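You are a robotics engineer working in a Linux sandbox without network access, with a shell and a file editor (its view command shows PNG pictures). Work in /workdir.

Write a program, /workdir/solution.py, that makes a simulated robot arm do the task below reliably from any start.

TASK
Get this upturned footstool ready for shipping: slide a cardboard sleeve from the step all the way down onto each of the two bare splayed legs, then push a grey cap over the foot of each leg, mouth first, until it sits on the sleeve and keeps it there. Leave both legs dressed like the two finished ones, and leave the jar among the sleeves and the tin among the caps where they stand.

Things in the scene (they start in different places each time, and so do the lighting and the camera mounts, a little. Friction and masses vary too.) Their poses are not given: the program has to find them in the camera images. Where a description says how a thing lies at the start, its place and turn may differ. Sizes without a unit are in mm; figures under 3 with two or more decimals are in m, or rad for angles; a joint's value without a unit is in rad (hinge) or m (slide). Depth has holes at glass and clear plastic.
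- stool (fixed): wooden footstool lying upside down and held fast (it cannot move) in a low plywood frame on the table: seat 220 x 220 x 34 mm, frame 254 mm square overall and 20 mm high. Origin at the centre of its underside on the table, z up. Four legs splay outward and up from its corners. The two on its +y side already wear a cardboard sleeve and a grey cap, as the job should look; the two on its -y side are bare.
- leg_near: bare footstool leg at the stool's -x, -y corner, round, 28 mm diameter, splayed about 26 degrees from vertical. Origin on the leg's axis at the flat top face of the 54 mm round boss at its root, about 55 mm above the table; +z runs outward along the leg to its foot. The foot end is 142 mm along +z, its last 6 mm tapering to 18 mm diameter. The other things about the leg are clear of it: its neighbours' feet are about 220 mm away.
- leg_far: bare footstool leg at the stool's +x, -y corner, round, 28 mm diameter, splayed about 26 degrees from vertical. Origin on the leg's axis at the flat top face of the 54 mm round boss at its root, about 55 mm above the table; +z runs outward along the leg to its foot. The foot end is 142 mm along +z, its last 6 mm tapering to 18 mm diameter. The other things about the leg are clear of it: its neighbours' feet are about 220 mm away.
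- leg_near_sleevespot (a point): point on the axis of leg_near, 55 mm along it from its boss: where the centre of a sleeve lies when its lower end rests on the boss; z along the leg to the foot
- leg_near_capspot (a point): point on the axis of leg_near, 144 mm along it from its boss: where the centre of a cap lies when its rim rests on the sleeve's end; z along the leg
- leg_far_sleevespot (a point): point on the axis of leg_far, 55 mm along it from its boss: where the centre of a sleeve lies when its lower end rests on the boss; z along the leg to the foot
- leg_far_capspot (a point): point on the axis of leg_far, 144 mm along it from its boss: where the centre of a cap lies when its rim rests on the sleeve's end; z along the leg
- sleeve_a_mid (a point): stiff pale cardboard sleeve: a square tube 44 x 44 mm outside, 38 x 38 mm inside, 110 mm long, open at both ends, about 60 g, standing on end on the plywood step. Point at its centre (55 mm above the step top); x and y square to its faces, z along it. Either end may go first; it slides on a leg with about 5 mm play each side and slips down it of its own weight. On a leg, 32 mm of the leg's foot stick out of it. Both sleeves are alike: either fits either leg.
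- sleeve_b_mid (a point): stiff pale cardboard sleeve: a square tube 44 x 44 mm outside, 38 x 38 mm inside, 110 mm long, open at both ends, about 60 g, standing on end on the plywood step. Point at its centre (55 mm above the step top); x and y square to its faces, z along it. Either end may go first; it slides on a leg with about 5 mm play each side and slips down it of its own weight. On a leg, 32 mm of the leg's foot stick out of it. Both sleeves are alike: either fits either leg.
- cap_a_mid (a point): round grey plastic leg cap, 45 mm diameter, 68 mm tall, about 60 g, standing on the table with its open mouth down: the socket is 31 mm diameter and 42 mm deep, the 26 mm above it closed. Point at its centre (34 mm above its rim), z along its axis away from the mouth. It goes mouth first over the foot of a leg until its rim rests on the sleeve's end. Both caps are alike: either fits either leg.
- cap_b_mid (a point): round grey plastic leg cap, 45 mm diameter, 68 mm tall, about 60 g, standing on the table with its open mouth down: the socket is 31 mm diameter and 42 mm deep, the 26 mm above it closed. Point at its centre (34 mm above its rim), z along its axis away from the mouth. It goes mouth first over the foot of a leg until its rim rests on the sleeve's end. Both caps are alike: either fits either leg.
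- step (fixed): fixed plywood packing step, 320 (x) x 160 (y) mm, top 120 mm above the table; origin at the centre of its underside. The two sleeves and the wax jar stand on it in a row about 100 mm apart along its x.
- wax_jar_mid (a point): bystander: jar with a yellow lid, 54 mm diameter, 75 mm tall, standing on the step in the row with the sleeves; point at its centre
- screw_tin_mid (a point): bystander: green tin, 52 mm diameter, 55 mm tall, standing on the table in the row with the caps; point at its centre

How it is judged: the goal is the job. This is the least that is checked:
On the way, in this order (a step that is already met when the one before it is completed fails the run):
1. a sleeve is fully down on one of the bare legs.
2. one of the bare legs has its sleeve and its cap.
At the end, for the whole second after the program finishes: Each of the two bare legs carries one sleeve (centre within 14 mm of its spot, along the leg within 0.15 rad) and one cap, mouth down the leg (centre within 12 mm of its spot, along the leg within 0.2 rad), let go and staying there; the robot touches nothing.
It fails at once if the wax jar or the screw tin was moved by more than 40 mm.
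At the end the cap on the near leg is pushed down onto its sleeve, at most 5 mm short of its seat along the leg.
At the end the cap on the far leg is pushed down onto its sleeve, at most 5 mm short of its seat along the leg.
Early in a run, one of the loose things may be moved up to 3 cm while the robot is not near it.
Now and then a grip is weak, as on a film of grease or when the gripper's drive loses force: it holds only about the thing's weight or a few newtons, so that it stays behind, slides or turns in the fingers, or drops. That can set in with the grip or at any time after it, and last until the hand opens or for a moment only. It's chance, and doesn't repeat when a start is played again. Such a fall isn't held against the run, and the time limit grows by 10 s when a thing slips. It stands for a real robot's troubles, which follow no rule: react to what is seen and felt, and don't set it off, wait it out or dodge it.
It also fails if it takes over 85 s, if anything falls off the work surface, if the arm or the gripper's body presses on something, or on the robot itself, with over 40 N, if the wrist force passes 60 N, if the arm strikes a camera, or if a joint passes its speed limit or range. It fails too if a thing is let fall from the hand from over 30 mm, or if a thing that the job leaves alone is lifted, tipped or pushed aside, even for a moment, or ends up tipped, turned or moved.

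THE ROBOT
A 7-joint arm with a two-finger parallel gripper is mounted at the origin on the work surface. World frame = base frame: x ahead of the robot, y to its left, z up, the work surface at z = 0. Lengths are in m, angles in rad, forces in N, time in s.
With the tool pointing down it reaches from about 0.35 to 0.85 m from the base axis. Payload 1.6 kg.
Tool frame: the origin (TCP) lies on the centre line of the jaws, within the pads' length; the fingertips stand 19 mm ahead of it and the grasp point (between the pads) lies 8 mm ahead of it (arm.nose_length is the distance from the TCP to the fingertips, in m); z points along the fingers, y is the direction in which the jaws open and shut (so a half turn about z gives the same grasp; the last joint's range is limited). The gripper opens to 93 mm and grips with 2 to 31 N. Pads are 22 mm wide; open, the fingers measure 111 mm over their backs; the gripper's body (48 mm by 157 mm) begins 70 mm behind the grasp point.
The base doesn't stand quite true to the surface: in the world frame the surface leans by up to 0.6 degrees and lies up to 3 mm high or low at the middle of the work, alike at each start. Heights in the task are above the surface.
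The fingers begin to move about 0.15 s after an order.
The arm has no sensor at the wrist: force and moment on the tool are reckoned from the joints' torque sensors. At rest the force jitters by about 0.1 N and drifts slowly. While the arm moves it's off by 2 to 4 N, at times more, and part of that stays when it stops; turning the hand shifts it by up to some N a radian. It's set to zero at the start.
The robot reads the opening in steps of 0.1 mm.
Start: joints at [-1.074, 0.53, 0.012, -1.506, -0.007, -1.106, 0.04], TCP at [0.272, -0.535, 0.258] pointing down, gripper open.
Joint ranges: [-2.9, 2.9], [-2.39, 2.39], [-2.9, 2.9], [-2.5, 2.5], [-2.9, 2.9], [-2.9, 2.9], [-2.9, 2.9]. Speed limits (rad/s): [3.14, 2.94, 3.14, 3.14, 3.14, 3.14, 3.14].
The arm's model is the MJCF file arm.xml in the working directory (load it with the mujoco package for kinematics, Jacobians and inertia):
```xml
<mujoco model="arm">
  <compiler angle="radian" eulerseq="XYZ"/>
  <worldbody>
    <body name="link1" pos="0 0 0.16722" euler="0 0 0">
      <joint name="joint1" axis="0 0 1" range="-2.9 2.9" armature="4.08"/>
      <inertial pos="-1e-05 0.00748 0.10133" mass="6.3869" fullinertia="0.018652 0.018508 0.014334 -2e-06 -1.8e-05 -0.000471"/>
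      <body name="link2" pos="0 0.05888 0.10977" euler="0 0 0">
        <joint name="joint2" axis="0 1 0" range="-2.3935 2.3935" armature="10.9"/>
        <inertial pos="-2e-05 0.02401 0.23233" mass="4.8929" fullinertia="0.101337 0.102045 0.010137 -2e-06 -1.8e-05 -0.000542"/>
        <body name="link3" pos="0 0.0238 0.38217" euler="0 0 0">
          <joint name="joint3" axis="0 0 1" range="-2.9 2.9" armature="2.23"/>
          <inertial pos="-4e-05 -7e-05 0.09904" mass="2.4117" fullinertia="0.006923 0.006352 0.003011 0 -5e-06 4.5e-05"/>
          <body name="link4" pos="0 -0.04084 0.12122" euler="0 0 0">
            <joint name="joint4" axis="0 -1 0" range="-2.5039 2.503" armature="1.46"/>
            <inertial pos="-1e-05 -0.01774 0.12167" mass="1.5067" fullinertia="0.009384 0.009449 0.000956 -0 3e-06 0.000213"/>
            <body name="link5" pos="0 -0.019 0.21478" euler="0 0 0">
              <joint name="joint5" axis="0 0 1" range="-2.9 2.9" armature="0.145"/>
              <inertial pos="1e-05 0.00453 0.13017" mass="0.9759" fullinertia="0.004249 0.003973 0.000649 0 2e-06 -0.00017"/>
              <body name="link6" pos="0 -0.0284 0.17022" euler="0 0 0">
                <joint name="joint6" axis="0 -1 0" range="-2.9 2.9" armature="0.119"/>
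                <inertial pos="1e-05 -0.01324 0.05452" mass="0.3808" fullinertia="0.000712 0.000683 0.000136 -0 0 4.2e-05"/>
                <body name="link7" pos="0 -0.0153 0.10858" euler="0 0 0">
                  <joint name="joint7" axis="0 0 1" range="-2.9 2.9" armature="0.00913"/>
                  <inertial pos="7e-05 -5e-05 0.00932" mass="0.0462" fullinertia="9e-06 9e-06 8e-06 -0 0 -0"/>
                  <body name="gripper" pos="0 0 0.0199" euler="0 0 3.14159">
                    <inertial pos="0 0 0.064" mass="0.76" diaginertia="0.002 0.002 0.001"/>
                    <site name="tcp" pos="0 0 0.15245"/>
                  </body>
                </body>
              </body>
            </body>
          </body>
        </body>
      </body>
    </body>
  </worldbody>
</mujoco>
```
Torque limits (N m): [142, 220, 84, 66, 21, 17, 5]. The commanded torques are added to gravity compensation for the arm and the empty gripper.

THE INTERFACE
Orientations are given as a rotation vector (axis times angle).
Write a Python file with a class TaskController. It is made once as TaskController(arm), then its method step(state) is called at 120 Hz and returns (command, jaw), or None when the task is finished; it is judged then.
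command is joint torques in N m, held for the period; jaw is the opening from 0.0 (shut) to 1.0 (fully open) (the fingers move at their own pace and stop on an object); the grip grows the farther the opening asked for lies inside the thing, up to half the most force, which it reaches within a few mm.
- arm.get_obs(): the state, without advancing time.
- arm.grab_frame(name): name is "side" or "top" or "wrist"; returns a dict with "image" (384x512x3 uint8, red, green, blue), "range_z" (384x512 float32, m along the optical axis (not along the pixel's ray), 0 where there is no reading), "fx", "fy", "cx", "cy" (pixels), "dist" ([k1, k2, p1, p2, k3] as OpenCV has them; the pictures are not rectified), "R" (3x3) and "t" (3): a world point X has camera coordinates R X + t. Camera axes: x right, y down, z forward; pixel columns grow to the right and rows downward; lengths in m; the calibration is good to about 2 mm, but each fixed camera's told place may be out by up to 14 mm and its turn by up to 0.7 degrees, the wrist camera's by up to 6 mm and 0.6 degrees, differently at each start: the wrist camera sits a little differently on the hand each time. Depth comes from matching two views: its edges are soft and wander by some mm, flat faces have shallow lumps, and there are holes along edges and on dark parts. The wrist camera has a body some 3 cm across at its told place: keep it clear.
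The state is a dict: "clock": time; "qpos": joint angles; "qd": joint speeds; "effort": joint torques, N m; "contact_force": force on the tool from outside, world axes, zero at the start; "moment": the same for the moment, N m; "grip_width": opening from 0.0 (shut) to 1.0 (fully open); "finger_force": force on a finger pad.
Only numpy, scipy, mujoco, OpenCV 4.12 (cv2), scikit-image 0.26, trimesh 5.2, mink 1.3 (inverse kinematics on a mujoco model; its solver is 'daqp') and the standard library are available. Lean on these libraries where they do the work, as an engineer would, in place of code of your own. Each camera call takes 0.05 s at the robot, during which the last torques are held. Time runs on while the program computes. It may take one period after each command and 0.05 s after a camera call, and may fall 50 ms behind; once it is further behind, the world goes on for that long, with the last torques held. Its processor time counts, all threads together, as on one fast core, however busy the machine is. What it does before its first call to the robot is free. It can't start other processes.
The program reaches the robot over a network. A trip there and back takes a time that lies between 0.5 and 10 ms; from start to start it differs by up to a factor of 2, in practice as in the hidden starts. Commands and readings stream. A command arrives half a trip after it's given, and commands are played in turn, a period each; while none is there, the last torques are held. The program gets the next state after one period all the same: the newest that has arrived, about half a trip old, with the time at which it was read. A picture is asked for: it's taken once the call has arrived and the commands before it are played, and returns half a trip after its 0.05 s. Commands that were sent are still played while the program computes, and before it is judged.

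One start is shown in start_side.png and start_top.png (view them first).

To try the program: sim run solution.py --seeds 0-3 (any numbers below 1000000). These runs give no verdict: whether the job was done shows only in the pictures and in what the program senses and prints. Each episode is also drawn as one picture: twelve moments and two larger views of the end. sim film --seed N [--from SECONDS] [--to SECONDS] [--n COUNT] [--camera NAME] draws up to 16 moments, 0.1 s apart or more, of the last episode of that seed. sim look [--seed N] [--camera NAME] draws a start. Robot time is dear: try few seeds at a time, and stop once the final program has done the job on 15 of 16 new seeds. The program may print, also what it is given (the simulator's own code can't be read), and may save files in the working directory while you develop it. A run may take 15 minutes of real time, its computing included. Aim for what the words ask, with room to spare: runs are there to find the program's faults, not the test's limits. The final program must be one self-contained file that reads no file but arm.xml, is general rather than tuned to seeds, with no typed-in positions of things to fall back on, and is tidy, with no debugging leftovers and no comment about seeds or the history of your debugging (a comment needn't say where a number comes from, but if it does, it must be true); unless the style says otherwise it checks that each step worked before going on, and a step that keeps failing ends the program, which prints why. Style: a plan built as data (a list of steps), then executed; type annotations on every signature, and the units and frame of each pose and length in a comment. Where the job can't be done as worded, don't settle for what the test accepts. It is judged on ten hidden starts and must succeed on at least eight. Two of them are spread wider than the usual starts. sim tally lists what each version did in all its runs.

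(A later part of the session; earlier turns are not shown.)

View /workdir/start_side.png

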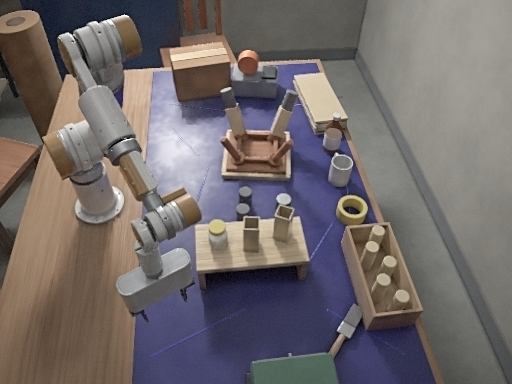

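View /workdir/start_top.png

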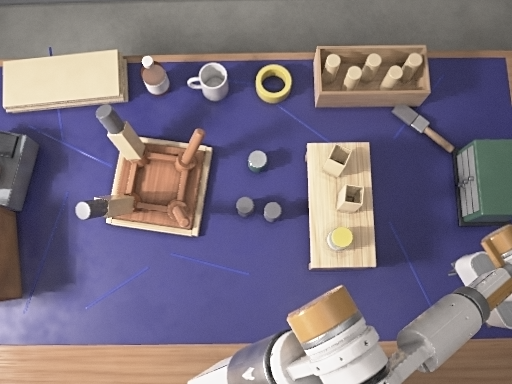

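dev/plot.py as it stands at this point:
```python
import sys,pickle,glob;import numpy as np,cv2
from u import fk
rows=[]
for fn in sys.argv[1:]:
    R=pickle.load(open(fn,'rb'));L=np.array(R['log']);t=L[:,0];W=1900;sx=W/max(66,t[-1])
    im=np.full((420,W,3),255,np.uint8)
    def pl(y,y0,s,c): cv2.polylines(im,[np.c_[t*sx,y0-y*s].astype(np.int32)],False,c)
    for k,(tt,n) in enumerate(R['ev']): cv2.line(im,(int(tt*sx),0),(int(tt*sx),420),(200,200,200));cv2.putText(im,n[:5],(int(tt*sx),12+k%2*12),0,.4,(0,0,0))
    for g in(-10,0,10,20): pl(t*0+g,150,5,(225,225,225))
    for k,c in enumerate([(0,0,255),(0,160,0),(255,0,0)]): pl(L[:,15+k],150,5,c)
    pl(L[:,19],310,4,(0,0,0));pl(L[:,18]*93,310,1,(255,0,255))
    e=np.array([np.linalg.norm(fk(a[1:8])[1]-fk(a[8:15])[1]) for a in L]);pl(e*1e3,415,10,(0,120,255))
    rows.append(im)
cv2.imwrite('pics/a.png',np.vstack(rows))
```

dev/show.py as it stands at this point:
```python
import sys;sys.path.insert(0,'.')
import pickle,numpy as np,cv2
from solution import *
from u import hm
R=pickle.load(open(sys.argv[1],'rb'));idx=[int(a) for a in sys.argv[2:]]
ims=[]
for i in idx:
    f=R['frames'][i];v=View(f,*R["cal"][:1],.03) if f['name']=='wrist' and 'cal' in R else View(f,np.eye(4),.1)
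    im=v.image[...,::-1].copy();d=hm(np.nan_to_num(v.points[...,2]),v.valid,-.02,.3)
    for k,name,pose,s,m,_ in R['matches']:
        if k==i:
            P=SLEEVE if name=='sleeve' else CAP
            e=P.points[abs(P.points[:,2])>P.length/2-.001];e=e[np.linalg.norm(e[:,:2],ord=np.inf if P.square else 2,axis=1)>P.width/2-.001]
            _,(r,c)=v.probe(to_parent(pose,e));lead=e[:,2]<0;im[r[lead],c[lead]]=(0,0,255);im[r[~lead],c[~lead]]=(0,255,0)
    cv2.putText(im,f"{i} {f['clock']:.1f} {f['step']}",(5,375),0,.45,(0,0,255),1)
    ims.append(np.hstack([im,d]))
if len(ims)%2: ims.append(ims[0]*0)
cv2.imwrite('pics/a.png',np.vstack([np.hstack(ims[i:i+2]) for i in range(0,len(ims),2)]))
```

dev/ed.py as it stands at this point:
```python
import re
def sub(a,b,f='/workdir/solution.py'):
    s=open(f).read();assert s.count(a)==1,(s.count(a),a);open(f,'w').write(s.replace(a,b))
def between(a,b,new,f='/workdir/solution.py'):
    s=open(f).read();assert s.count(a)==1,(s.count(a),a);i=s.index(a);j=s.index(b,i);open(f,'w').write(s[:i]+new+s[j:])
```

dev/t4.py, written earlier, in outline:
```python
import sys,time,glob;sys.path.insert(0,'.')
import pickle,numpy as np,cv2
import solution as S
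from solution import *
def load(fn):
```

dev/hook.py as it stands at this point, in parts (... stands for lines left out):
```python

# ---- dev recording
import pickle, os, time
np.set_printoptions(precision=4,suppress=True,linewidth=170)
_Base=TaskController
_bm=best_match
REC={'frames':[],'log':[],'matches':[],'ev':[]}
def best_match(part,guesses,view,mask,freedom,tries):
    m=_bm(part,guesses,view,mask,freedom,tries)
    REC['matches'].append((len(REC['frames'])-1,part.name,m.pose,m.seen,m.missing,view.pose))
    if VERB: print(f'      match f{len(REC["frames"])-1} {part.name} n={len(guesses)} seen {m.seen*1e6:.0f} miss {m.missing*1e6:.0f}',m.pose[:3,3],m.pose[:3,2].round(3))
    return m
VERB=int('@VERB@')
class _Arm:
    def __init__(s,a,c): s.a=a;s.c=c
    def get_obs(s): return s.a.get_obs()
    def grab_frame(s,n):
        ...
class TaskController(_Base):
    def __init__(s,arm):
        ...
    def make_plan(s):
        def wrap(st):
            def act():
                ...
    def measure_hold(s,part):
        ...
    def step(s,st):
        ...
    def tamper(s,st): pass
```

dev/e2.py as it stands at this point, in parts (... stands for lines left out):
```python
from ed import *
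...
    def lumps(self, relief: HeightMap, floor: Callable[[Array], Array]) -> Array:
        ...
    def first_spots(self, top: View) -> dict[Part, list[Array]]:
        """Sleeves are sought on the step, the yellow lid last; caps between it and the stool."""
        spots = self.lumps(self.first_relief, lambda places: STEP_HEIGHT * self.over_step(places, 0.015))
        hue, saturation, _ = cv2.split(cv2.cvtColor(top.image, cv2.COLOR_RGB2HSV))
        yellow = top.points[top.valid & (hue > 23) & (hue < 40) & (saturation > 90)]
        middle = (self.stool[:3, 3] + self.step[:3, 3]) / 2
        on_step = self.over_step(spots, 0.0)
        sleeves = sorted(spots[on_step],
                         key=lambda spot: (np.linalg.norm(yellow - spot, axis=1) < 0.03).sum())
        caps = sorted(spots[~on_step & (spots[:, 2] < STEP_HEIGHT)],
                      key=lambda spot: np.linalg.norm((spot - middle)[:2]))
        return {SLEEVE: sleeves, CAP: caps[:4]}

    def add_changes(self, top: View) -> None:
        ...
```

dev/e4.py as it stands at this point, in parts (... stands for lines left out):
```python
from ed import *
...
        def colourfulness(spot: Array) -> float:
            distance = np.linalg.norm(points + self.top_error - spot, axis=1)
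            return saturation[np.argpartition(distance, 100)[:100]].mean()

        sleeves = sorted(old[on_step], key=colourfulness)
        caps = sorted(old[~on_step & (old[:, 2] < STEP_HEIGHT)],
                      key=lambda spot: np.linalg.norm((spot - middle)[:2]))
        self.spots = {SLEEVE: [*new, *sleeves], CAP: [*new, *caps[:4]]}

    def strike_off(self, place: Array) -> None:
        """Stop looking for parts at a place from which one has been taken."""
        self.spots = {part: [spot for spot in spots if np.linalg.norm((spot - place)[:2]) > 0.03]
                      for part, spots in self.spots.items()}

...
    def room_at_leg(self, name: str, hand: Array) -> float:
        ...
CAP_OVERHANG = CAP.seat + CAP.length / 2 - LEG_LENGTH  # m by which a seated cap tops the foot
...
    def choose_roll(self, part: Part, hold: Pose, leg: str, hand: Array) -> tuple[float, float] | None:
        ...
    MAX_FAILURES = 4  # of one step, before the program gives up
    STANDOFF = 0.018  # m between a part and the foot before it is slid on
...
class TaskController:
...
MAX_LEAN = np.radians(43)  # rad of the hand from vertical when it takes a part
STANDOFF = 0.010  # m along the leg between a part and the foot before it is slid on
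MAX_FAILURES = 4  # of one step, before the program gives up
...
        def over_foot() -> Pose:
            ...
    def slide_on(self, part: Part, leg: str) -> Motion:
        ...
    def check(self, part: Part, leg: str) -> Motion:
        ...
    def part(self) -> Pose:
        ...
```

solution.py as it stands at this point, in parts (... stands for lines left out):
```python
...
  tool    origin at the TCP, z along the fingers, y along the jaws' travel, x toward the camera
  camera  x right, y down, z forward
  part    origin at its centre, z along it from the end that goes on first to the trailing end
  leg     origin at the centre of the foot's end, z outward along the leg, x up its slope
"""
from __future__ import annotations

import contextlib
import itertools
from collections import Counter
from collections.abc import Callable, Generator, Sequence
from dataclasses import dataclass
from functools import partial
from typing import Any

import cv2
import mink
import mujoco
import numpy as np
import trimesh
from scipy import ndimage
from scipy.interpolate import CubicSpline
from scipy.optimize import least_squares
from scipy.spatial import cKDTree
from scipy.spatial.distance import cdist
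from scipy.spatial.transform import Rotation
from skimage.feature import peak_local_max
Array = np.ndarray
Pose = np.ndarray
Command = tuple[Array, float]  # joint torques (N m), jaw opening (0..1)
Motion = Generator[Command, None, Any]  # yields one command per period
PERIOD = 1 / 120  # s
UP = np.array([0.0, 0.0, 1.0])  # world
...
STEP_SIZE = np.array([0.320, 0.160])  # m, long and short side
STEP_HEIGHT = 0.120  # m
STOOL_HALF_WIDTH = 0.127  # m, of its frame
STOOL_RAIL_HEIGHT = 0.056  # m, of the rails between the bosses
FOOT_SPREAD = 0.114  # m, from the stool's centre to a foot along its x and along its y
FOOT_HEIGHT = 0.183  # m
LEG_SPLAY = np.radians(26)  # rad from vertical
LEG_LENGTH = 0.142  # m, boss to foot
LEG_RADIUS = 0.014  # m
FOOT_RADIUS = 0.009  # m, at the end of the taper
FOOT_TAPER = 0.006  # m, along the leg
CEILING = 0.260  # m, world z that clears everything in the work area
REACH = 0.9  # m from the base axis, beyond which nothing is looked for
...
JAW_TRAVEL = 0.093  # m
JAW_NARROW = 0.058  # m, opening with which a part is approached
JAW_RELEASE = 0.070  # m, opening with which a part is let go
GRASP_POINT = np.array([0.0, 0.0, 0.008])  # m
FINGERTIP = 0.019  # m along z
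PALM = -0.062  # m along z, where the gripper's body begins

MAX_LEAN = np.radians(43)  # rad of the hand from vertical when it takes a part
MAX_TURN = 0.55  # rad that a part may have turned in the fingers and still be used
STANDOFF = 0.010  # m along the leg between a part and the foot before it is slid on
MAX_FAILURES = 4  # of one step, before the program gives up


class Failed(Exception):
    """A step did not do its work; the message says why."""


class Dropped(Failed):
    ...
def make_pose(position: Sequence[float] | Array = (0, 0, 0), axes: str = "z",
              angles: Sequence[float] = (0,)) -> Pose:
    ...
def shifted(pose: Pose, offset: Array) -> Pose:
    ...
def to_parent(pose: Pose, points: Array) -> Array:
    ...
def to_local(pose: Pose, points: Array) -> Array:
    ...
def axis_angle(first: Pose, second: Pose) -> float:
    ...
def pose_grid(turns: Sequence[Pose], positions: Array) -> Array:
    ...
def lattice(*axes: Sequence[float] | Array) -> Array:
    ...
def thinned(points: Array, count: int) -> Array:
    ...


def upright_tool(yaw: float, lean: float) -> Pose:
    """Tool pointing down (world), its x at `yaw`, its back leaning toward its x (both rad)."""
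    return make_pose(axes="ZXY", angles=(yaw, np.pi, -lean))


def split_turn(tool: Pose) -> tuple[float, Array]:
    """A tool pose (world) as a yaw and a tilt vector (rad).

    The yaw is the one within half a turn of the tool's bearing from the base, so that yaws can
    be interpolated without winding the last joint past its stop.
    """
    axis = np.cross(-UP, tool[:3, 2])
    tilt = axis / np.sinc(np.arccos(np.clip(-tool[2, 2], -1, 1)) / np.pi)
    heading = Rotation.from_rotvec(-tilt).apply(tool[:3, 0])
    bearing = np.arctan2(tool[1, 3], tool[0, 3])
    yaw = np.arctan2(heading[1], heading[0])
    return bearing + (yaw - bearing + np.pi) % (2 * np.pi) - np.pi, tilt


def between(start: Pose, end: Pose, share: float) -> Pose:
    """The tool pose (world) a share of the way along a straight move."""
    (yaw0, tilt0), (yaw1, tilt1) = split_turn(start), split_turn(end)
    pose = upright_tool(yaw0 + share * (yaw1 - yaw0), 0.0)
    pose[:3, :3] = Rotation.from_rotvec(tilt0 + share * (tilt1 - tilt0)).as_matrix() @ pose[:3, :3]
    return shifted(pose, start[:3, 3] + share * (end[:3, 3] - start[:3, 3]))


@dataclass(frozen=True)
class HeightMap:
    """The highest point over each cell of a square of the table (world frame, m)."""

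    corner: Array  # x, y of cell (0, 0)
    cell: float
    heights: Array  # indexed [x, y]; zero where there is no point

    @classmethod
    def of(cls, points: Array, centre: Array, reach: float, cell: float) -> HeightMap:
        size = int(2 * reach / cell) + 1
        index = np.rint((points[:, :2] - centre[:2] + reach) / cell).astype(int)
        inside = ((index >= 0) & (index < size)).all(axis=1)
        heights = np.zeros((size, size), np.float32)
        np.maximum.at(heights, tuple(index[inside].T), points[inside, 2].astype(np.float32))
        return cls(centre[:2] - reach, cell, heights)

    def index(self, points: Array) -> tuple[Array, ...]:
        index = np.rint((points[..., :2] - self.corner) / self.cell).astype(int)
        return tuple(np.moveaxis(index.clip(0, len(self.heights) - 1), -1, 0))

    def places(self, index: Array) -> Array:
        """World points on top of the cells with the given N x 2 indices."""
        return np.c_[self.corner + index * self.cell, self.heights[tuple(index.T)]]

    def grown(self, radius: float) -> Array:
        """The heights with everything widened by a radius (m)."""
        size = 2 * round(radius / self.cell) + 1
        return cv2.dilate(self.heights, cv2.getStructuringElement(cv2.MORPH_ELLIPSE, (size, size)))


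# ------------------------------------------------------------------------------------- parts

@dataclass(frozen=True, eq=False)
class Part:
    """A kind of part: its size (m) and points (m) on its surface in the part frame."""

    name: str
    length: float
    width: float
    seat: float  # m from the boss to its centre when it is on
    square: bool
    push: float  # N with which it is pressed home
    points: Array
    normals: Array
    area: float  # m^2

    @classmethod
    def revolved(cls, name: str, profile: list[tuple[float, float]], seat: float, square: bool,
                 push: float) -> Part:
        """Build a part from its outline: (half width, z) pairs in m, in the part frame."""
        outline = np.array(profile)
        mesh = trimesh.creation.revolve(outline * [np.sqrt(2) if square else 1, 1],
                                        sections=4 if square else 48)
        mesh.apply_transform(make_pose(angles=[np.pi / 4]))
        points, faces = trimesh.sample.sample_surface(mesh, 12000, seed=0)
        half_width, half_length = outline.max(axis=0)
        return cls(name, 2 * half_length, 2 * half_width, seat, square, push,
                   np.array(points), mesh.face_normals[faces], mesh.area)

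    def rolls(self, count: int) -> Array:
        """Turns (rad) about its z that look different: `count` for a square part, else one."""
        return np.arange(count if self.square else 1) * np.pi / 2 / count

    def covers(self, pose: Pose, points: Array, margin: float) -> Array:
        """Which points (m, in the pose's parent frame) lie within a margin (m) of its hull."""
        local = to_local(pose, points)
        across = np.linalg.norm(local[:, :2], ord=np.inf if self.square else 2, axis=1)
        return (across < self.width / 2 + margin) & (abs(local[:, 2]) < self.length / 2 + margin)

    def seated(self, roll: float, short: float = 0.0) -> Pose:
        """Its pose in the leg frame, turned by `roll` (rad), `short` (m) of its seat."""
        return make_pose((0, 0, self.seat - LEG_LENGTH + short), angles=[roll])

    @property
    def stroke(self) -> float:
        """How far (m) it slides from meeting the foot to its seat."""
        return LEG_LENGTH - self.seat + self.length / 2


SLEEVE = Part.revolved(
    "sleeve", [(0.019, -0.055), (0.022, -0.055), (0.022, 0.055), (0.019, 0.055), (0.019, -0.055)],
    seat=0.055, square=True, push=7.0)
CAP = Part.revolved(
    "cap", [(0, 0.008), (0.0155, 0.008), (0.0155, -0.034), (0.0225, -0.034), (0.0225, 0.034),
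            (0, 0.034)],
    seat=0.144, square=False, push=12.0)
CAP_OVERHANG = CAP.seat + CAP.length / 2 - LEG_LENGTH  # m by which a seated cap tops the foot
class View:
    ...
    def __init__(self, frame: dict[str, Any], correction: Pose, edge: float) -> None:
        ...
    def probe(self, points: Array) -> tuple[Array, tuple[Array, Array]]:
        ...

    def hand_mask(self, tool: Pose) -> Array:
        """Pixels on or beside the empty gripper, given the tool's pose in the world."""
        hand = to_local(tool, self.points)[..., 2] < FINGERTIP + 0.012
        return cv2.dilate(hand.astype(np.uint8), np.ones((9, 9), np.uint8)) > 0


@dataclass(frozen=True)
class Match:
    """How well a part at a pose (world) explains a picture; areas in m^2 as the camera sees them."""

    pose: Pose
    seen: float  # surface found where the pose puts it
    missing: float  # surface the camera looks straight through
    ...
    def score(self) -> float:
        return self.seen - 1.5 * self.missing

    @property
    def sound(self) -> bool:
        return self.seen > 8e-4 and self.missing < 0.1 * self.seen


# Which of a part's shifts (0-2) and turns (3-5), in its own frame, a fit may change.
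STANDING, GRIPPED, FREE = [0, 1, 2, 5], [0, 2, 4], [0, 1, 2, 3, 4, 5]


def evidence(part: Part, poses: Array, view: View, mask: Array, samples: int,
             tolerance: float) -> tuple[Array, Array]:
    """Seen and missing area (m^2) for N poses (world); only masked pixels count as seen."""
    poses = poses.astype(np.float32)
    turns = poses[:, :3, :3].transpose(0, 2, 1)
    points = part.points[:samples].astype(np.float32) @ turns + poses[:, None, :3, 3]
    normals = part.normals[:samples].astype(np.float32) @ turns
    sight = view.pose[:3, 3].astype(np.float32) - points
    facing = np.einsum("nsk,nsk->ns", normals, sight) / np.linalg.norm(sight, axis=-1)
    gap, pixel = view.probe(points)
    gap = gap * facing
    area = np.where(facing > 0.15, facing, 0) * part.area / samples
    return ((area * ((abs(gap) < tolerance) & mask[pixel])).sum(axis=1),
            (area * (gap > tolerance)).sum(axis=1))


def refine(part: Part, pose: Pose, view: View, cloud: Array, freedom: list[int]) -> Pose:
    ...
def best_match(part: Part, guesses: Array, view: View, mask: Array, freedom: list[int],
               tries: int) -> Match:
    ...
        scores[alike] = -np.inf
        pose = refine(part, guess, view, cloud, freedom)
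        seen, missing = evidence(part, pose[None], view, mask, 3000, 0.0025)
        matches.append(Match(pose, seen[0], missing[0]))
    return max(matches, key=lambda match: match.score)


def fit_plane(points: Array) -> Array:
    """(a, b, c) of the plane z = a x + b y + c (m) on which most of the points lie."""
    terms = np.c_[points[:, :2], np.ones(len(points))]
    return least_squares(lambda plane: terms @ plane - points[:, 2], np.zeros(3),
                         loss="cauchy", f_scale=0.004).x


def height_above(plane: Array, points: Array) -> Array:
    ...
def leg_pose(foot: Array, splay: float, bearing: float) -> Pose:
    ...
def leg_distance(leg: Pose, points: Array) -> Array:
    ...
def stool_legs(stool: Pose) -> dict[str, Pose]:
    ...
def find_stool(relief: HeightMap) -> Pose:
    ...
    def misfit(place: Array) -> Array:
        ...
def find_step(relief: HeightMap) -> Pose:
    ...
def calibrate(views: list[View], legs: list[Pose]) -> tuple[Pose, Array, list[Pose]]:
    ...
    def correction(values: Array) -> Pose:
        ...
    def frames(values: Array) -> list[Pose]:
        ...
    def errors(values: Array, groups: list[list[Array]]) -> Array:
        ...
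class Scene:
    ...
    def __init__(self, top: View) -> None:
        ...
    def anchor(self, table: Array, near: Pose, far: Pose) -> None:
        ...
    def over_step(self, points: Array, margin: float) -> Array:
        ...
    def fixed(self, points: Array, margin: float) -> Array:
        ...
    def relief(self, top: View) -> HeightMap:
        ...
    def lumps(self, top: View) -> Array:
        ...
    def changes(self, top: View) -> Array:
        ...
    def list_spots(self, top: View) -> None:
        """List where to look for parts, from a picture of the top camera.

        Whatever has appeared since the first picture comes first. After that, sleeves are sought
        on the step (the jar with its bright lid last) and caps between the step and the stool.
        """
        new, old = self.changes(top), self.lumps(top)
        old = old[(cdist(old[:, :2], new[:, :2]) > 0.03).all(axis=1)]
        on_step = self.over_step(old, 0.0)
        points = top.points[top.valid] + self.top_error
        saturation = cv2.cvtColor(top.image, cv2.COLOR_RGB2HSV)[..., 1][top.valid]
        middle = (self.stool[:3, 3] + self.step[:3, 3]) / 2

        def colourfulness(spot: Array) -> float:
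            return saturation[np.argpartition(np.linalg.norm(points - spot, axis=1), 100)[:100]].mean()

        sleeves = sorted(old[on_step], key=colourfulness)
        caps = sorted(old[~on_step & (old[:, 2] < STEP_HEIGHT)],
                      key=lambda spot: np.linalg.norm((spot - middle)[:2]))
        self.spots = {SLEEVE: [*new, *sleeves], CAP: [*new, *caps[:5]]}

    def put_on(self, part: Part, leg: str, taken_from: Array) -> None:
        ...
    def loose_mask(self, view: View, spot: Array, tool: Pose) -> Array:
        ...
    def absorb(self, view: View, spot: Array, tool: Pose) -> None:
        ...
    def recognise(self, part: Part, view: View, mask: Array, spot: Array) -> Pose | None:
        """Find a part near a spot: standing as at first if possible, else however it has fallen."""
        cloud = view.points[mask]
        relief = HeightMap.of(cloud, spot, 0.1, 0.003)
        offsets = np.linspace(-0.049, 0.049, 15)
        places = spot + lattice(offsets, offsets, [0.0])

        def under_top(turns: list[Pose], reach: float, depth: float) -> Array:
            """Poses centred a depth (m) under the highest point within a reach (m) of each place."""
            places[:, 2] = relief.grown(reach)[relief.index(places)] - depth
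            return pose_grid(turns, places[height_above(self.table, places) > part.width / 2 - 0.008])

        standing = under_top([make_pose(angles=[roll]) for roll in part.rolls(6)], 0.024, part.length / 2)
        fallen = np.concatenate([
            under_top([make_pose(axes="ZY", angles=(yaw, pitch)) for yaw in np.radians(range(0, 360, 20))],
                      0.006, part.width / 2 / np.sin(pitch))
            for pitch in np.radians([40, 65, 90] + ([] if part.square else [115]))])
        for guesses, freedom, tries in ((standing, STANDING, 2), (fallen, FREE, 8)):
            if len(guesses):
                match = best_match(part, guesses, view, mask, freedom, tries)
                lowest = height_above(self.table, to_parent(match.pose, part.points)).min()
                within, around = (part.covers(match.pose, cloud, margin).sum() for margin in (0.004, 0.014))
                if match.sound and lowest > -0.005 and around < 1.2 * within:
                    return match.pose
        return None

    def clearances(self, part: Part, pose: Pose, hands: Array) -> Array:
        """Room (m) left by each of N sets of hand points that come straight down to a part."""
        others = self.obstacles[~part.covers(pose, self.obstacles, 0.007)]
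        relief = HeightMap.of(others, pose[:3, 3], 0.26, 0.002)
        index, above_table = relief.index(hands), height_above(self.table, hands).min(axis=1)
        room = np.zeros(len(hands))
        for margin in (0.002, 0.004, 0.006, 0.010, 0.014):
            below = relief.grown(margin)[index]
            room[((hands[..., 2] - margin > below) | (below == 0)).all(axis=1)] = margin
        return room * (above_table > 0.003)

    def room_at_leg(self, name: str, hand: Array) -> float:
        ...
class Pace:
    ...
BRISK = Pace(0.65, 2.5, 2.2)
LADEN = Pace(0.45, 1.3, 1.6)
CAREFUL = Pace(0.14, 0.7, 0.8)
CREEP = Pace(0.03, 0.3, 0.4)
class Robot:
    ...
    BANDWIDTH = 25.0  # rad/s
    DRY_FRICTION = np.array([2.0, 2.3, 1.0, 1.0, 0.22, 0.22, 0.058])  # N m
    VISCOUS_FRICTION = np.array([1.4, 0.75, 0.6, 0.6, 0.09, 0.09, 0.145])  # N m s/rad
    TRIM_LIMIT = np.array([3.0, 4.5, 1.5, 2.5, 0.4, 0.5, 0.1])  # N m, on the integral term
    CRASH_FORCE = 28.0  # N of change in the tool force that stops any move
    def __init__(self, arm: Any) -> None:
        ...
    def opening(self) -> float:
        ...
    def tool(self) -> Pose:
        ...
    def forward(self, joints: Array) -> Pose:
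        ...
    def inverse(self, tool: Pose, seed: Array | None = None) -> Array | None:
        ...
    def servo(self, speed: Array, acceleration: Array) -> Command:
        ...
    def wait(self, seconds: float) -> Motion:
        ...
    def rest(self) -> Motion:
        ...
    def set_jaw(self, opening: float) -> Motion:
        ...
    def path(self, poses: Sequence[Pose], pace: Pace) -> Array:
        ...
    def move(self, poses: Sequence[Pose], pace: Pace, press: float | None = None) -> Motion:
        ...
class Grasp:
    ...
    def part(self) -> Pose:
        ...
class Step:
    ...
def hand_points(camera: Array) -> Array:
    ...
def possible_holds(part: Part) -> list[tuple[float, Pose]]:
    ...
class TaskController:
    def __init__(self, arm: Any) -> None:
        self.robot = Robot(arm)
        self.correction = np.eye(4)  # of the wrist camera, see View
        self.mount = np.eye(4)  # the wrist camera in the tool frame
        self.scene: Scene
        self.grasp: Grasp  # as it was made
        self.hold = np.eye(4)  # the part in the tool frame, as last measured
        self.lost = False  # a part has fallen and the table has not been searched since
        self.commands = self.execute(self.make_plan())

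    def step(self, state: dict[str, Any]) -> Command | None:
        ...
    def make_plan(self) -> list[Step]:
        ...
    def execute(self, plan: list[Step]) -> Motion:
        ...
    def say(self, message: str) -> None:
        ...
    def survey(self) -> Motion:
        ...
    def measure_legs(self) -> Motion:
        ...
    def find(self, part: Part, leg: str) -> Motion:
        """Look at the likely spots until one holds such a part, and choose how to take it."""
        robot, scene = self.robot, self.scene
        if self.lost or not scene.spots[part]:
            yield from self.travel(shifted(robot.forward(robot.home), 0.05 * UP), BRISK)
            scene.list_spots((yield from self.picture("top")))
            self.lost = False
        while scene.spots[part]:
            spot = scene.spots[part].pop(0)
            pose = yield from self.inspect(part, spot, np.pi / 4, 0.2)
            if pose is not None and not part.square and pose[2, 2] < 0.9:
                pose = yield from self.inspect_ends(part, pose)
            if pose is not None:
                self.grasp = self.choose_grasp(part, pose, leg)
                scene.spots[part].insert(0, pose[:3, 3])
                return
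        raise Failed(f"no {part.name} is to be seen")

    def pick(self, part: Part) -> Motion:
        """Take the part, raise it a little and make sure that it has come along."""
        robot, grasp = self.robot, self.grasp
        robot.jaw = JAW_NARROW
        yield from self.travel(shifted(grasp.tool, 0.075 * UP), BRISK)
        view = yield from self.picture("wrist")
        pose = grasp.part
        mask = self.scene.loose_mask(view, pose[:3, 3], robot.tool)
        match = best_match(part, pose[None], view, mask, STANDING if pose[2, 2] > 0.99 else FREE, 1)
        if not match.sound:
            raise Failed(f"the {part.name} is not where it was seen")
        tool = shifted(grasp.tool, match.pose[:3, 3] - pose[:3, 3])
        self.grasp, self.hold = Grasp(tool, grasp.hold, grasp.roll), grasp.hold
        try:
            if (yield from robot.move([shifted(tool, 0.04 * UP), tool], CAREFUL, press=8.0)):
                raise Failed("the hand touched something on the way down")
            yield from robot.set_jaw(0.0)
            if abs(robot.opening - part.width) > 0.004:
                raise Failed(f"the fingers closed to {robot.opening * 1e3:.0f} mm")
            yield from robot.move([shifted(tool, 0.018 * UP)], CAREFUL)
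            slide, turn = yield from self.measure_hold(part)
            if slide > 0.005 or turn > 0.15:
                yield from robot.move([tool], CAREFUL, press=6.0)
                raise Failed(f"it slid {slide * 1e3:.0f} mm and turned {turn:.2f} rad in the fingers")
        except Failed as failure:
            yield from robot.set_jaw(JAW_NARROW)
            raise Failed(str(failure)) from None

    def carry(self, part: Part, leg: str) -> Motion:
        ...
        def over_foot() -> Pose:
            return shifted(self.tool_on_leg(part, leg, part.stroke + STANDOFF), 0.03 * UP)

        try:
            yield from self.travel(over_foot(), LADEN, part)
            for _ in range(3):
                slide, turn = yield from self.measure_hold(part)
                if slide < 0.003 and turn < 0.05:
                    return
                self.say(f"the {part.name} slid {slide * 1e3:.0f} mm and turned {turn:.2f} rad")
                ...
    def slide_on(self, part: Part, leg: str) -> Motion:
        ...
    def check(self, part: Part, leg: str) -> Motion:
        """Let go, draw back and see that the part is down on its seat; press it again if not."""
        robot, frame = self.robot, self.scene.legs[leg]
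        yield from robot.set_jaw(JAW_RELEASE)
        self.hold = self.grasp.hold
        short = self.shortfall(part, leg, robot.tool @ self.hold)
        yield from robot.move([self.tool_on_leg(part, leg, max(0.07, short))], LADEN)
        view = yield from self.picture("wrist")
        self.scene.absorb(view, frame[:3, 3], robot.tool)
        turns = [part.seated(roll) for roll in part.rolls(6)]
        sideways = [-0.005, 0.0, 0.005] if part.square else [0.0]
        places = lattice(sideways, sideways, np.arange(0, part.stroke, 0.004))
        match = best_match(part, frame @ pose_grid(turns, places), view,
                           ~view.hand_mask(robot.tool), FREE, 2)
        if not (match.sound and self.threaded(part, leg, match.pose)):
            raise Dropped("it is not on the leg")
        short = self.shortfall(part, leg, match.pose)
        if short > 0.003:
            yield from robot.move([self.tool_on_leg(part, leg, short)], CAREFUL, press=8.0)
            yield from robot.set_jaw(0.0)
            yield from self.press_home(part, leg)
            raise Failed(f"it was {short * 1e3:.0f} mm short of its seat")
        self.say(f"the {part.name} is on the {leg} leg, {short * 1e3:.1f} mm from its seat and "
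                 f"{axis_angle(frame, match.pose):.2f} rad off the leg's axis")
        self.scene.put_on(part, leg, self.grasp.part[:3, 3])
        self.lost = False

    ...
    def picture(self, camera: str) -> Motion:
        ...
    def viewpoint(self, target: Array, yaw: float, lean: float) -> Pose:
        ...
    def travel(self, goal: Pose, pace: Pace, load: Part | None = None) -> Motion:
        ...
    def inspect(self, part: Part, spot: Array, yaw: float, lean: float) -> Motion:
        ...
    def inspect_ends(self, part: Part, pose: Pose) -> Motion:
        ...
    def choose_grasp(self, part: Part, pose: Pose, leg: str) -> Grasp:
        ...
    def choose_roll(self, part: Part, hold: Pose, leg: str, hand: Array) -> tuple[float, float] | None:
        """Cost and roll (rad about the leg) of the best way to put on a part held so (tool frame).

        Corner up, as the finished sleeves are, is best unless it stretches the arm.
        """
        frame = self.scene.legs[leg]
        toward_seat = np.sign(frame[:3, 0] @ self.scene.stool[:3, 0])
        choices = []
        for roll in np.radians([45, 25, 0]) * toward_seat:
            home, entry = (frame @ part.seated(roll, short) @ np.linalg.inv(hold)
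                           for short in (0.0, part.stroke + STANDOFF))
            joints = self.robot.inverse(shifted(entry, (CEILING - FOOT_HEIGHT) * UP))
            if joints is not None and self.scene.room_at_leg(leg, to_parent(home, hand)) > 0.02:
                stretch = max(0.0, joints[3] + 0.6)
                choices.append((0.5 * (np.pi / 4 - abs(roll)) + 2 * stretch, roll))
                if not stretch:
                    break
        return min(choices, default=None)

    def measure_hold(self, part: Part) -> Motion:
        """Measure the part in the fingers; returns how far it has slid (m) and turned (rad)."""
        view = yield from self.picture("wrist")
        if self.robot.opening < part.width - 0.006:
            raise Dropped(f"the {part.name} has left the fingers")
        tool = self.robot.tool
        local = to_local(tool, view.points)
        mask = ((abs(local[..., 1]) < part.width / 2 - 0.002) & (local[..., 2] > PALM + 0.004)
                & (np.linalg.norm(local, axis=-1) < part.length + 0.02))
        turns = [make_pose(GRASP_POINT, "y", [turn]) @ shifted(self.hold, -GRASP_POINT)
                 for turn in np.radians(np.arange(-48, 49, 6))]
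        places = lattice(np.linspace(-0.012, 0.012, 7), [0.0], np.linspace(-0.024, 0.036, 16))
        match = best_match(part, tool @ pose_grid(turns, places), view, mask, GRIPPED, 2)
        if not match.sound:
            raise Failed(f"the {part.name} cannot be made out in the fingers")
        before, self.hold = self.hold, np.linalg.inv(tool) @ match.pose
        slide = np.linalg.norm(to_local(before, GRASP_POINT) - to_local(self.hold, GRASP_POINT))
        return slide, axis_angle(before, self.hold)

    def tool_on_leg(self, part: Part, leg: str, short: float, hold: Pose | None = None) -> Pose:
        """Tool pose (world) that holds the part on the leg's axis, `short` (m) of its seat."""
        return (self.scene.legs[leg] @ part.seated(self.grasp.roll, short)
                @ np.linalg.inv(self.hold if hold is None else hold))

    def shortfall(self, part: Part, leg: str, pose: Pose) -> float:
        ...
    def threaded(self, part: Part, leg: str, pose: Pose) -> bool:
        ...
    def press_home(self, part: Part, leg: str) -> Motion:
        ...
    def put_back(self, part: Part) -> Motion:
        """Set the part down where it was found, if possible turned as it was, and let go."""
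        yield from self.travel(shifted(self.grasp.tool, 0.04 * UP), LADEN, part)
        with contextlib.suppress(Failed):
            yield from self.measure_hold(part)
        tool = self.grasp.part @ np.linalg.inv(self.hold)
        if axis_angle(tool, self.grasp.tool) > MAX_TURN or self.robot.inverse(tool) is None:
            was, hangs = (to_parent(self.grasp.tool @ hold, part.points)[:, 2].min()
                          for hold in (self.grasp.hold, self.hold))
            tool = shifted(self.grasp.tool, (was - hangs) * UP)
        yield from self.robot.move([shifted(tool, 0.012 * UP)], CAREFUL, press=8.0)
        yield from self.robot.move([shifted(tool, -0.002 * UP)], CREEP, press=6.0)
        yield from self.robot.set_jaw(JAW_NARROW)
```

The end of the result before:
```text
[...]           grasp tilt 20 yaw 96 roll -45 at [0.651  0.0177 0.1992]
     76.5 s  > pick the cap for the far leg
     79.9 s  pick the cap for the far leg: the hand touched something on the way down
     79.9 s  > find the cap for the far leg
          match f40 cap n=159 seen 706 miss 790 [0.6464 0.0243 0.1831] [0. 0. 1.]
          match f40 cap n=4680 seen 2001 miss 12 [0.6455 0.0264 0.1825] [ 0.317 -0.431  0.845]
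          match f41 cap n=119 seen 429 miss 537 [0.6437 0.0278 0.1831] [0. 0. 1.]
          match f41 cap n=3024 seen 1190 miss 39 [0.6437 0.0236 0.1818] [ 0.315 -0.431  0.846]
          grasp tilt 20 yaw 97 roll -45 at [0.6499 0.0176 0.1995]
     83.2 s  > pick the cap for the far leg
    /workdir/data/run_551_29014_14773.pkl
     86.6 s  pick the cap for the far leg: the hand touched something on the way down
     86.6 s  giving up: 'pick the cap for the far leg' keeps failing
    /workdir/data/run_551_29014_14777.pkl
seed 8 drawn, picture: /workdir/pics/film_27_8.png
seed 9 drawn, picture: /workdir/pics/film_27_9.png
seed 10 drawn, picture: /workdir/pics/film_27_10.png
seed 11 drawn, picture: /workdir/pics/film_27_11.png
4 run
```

```bash
cd /workdir; python dev/plot.py data/run_536*; cp pics/a.png pics/b.png; python dev/show.py data/run_536*.pkl 9 10 11 13; python - <<'E'
import pickle,glob,numpy as np
np.set_printoptions(precision=4,suppress=True)
R=pickle.load(open(glob.glob('data/run_536*')[0],'rb'));L=R['scene']['legs']['far']
for m in R['matches']:
    T=np.linalg.inv(L)@m[2];print(m[0],T[:3,3]*1e3,T[:3,2],np.degrees(np.arctan2(T[1,0],T[0,0])).round(),m[3]*1e6,m[4]*1e6)
E
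```

View /workdir/pics/a.png

View /workdir/pics/b.png

```text
5 [-127.9198  416.4961   56.0032] [0.4408 0.     0.8976] -123.0 2473.7383715591823 0.0
6 [-127.4648  416.3729   56.4416] [0.4408 0.     0.8976] -39.0 3167.986387435555 0.0
7 [-119.6205  416.6551   72.7908] [ 0.4437 -0.0024  0.8962] -39.0 3577.7445934774873 0.0
8 [13.2159  0.0291 92.0282] [-0.0013  0.001   1.    ] -25.0 3531.3298231233357 0.0
9 [-0.2288  0.1896 39.1249] [ 0.001 -0.001  1.   ] -25.0 3568.3062916541894 0.0
10 [ -3.9851   2.3377 -81.0641] [-0.0047 -0.0056  1.    ] 66.0 2007.5616363929112 139.46877196439107
11 [ -4.068   2.203 -81.474] [-0.0024  0.003   1.    ] 67.0 2052.996582987785 143.8917523308595
12 [ -3.9017   2.4384 -81.5113] [-0.0158 -0.0278  0.9995] 67.0 2040.7773771971465 115.21350047564506
13 [ -4.3407   1.4766 -83.2296] [-0.0042 -0.0096  0.9999] 67.0 2107.635066673835 79.10440774027506
```

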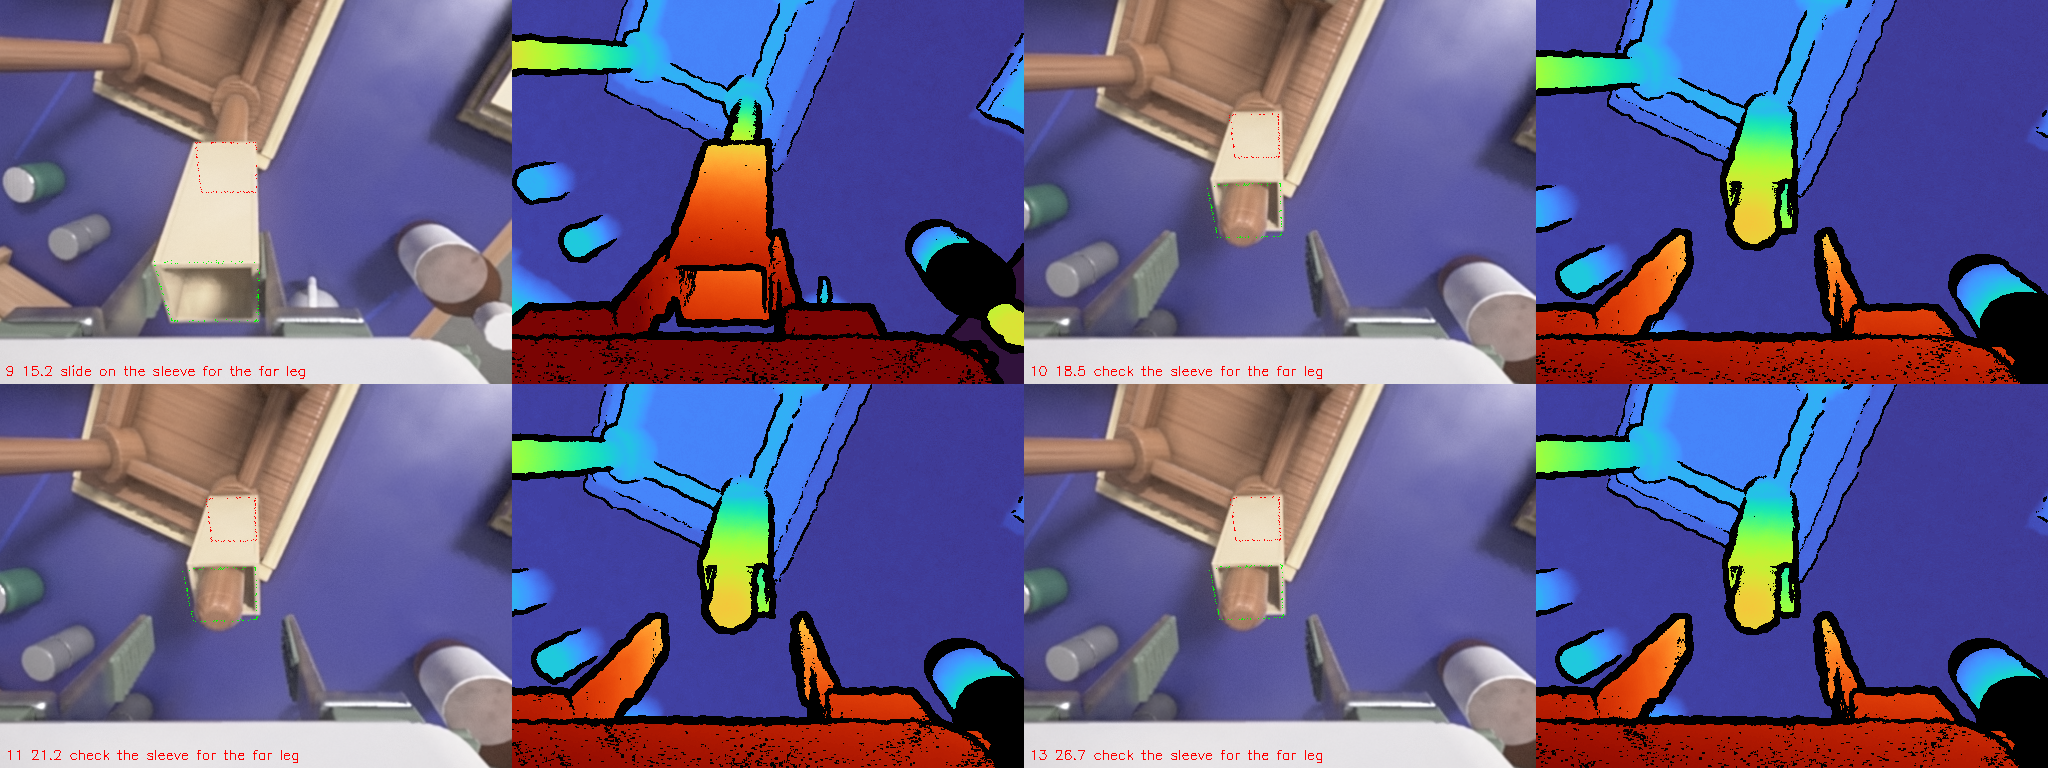

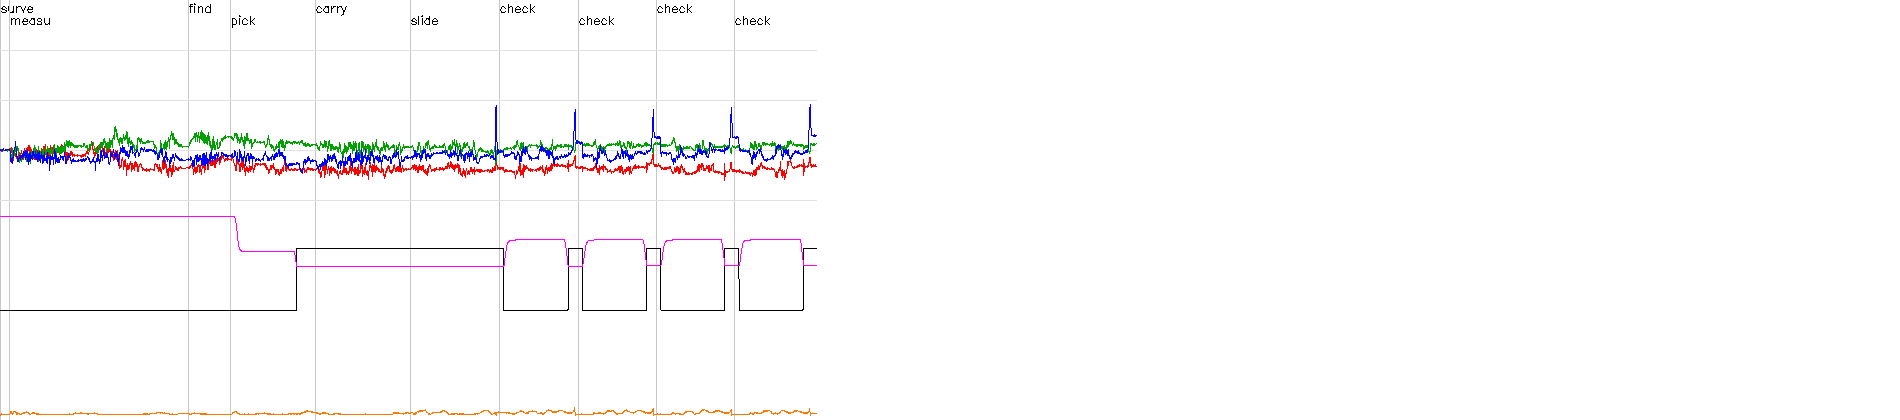

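```bash
cd /workdir; cat > dev/e6.py <<'E'
from ed import *
between('def best_match(','def fit_plane(','''def best_match(part: Part, guesses: Array, view: View, mask: Array, freedom: list[int], tries: int,
               plausible: Callable[[Pose], bool] = lambda pose: True) -> Pose | None:
    """Refine the `tries` likeliest of N guessed poses (world); the best one the picture bears out."""
    def score(seen: Array, missing: Array) -> Array:
        return seen - 1.5 * missing

    scores = score(*evidence(part, guesses, view, mask, 200, 0.005))
    cloud = view.points[mask & view.valid]
    slides = pose_grid([np.eye(4)], np.linspace(-0.006, 0.006, 25)[:, None] * UP)  # part frame
    best, best_score = None, 0.0
    for _ in range(min(tries, len(guesses))):
        guess = guesses[scores.argmax()]
        scores[(np.linalg.norm(guesses[:, :3, 3] - guess[:3, 3], axis=1) < 0.015)
               & (guesses[:, :3, 2] @ guess[:3, 2] > 0.9)] = -np.inf
        pose = refine(part, guess, view, cloud, freedom)
        sight = view.pose[:3, 3] - pose[:3, 3]
        if abs(sight @ pose[:3, 2]) < 0.6 * np.linalg.norm(sight):
            # Seen from the side, only the outline tells how far along its axis the part is.
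            outline = score(*evidence(part, pose @ slides, view, mask, 6000, 0.0025))
            pose = pose @ slides[outline >= outline.max() - 3e-5].mean(axis=0)
        (seen,), (missing,) = evidence(part, pose[None], view, mask, 3000, 0.0025)
        if seen > 6e-4 and missing < 0.1 * seen and score(seen, missing) > best_score and plausible(pose):
            best, best_score = pose, score(seen, missing)
    return best


''')
between('@dataclass(frozen=True)\nclass Match:','# Which of a part','')
sub('''    """Seen and missing area (m^2) for N poses (world); only masked pixels count as seen."""''',
'''    """How well each of N poses (world) of a part explains a picture, as two areas (m^2).

    These are the surface seen within a tolerance (m) of where the pose puts it, on masked pixels,
    and the surface that is missing because the camera looks straight through it.
    """''')
between('        for guesses, freedom, tries in ((standing','    def clearances(','''
        def plausible(pose: Pose) -> bool:
            """It is not sunk into the table, nor a piece of some larger thing."""
            within, around = (part.covers(pose, cloud, margin).sum() for margin in (0.004, 0.014))
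            lowest = height_above(self.table, to_parent(pose, part.points)).min()
            return lowest > -0.005 and around < 1.2 * within

        pose = best_match(part, standing, view, mask, STANDING, 2, plausible)
        return best_match(part, fallen, view, mask, FREE, 8, plausible) if pose is None else pose

''')
sub("> part.width / 2 - 0.008])","> min(depth, part.length / 2) - 0.007])")
sub('''        return {SLEEVE''' if 0 else "CAP: [*new, *caps[:5]]}","CAP: [*new, *caps[:4]]}")
sub('''        hand = to_local(tool, self.points)[..., 2] < FINGERTIP + 0.012
''','''        local = to_local(tool, self.points)
        hand = (local[..., 2] < FINGERTIP + 0.012) & (local[..., 0] < 0.04)
''')
between('''        match = best_match(part, pose[None]''','''            yield from robot.set_jaw(0.0)
            if abs''','''        seen = best_match(part, pose[None], view, mask, STANDING if pose[2, 2] > 0.99 else FREE, 1)
        if seen is None:
            raise Failed(f"the {part.name} is not where it was seen")
        tool = shifted(grasp.tool, seen[:3, 3] - pose[:3, 3])
        self.grasp, self.hold = Grasp(tool, grasp.hold, grasp.roll), grasp.hold
        try:
            if (yield from robot.move([above(tool, 0.04), tool], CAREFUL, press=8.0)):
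                raise Failed("the hand touched something on the way down")
''')
sub("yield from self.travel(shifted(grasp.tool, 0.075 * UP), BRISK)","yield from self.travel(above(grasp.tool, 0.075), BRISK)")
sub("robot.move([shifted(tool, 0.018 * UP)], CAREFUL)","robot.move([above(tool, 0.018)], CAREFUL)")
sub('''            yield from robot.set_jaw(JAW_NARROW)
            raise Failed(str(failure)) from None''','''            yield from robot.set_jaw(JAW_NARROW)
            yield from robot.move([above(tool, 0.05)], LADEN)
            raise Failed(str(failure)) from None''')
sub('''def split_turn(''','''def above(tool: Pose, height: float) -> Pose:
    """A tool pose (world) raised by a height (m) in the plane between its fingers."""
    return shifted(tool, height * (UP - tool[2, 1] * tool[:3, 1]))


def backed_off(tool: Pose, distance: float) -> Pose:
    """A tool pose (world) drawn back along its fingers by a distance (m)."""
    return shifted(tool, -distance * tool[:3, 2])


def split_turn(''')
between('''        self.hold = self.grasp.hold
        short = self.shortfall''','''            yield from robot.move([self.tool_on_leg(part, leg, short)]''','''        self.hold = self.grasp.hold
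        home = self.tool_on_leg(part, leg, 0.0)
        distance = max(DRAW_BACK, np.linalg.norm(robot.tool[:3, 3] - home[:3, 3]))
        yield from robot.move([backed_off(home, distance)], LADEN)
        view = yield from self.picture("wrist")
        self.scene.absorb(view, frame[:3, 3], robot.tool)
        turns = [part.seated(roll) for roll in part.rolls(6)]
        sideways = [-0.005, 0.0, 0.005] if part.square else [0.0]
        places = lattice(sideways, sideways, np.arange(0, part.stroke, 0.004))
        mask = (leg_distance(frame, view.points) > 0.003) & ~view.hand_mask(robot.tool)
        pose = best_match(part, frame @ pose_grid(turns, places), view, mask, FREE, 2,
                          partial(self.threaded, part, leg))
        if pose is None:
            raise Dropped("it is not on the leg")
        short = self.shortfall(part, leg, pose)
        if short > part.slack:
''')
sub("axis_angle(frame, match.pose):.2f","axis_angle(frame, pose):.2f")
sub('''        match = best_match(part, tool @ pose_grid(turns, places), view, mask, GRIPPED, 2)
        if not match.sound:
''','''        pose = best_match(part, tool @ pose_grid(turns, places), view, mask, GRIPPED, 2)
        if pose is None:
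''')
sub("np.linalg.inv(tool) @ match.pose","np.linalg.inv(tool) @ pose")
sub('''    push: float  # N with which it is pressed home
''','''    push: float  # N with which it is pressed home
    slack: float  # m that it may be seen short of its seat
''')
sub("                 push: float) -> Part:","                 push: float, slack: float) -> Part:")
sub("seat, square, push,\n","seat, square, push, slack,\n")
sub("push=7.0)","push=7.0, slack=0.005)");sub("push=12.0)","push=12.0, slack=0.0025)")
sub("MAX_FAILURES = 4","DRAW_BACK = 0.07  # m by which the hand leaves a part to look at it\nMAX_FAILURES = 4")
sub('''            if joints is not None and self.scene.room_at_leg(leg, to_parent(home, hand)) > 0.02:
''','''            swept = np.vstack([to_parent(tool, hand) for tool in (home, backed_off(home, DRAW_BACK))])
            if joints is not None and self.scene.room_at_leg(leg, swept) > 0.02:
''')
sub('''    def tool_on_leg(self, part: Part, leg: str, short: float, hold: Pose | None = None) -> Pose:''','''    def tool_on_leg(self, part: Part, leg: str, short: float) -> Pose:''')
sub('''        return (self.scene.legs[leg] @ part.seated(self.grasp.roll, short)
                @ np.linalg.inv(self.hold if hold is None else hold))''','''        return self.scene.legs[leg] @ part.seated(self.grasp.roll, short) @ np.linalg.inv(self.hold)''')
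sub('''        with contextlib.suppress(Failed):
            yield from self.measure_hold(part)
''','''        try:
            yield from self.measure_hold(part)
        except Failed:
            self.lost = True
''')
sub("import contextlib\n","")
sub('''            self.lost = False
        while scene.spots[part]:''','''            self.lost, self.view_yaw = False, -self.view_yaw
        while scene.spots[part]:''')
sub("self.inspect(part, spot, np.pi / 4, 0.2)","self.inspect(part, spot, self.view_yaw, 0.2)")
sub('''        self.commands =''','''        self.view_yaw = np.pi / 4  # rad (world), the side to look from; it changes with each search
        self.commands =''')
# hook
s=open('dev/hook.py').read()
i=s.index('def best_match');j=s.index("VERB=")
s=s[:i]+'''def best_match(part,guesses,view,mask,*a):
    p=_bm(part,guesses,view,mask,*a)
    if p is None:
        if VERB: print(f'      match f{len(REC["frames"])-1} {part.name} n={len(guesses)} none')
        return p
    (seen,),(miss,)=evidence(part,p[None],view,mask,3000,.0025)
    REC['matches'].append((len(REC['frames'])-1,part.name,p,seen,miss,view.pose))
    if VERB: print(f'      match f{len(REC["frames"])-1} {part.name} n={len(guesses)} seen {seen*1e6:.0f} miss {miss*1e6:.0f}',p[:3,3],p[:3,2].round(3))
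    return p
'''+s[j:];open('dev/hook.py','w').write(s)
E
python dev/e6.py
cat > dev/t5.py <<'E'
# replay check / in-hand frames
from t4 import *
m=mujoco.MjModel.from_xml_path('arm.xml');c=mink.Configuration(m)
for fn in sorted(glob.glob(sys.argv[1])):
    R,F,sc=load(fn);print(fn)
    for i,f in enumerate(F):
        ms=[x for x in R['matches'] if x[0]==i]
        if not ms or f['name']!='wrist': continue
        part=SLEEVE if 'sleeve' in f['step'] else CAP;leg='far' if 'far' in f['step'] else 'near';frame=sc.legs[leg]
        c.update(f['q']);tool=c.get_transform_frame_to_world('tcp','site').as_matrix()
        if f['step'].startswith('check'):
            view=View(f,R['cal'][0],.03)
            turns = [part.seated(roll) for roll in part.rolls(6)];sideways = [-0.005, 0.0, 0.005] if part.square else [0.0]
            places = lattice(sideways, sideways, np.arange(0, part.stroke, 0.004))
            mask = (leg_distance(frame, view.points) > 0.003) & ~view.hand_mask(tool)
            p=best_match(part, frame @ pose_grid(turns, places), view, mask, FREE, 2)
            print('  check',i,part.name,None if p is None else (to_local(frame,p[:3,3])+[0,0,LEG_LENGTH-part.seat])*1e3)
        elif f['step'][:5] in('carry','slide') or (f['step'][:4]=='pick' and F[i-1]['step']==f['step']):
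            hold=np.linalg.inv(tool)@ms[0][2]
            if -hold[2,2]>.7: continue
            view=View(f,R['cal'][0],.03);local=to_local(tool,view.points)
            mask = ((abs(local[..., 1]) < part.width / 2 - 0.002) & (local[..., 2] > PALM + 0.004)& (np.linalg.norm(local, axis=-1) < part.length + 0.02))
            o=[]
            for dz in(-.004,0,.004):
                p=best_match(part,(ms[0][2]@make_pose((0,0,dz)))[None],view,mask,GRIPPED,1);o.append(np.nan if p is None else to_local(np.linalg.inv(tool)@p,GRASP_POINT)[2]*1e3)
            print('  hold',i,part.name,round(np.degrees(np.arccos(-hold[2,2]))),'old',round(to_local(hold,GRASP_POINT)[2]*1e3,1),np.array(o))
E
export OMP_NUM_THREADS=1 OPENBLAS_NUM_THREADS=1; rm data/run_532_29011_14768.pkl data/run_551_29014_14773.pkl; python dev/t5.py 'data/run_*'
```

```text
data/run_532_29011_14774.pkl
Traceback (most recent call last):
  File "/workdir/dev/t5.py", line 15, in <module>
    mask = (leg_distance(frame, view.points) > 0.003) & ~view.hand_mask(tool)
           ~~~~~~~~~~~~~~~~~~~~~~~~~~~~~~~~~~~~~~~~~~~^~~~~~~~~~~~~~~~~~~~~~~
ValueError: operands could not be broadcast together with shapes (384,3) (384,512)
```

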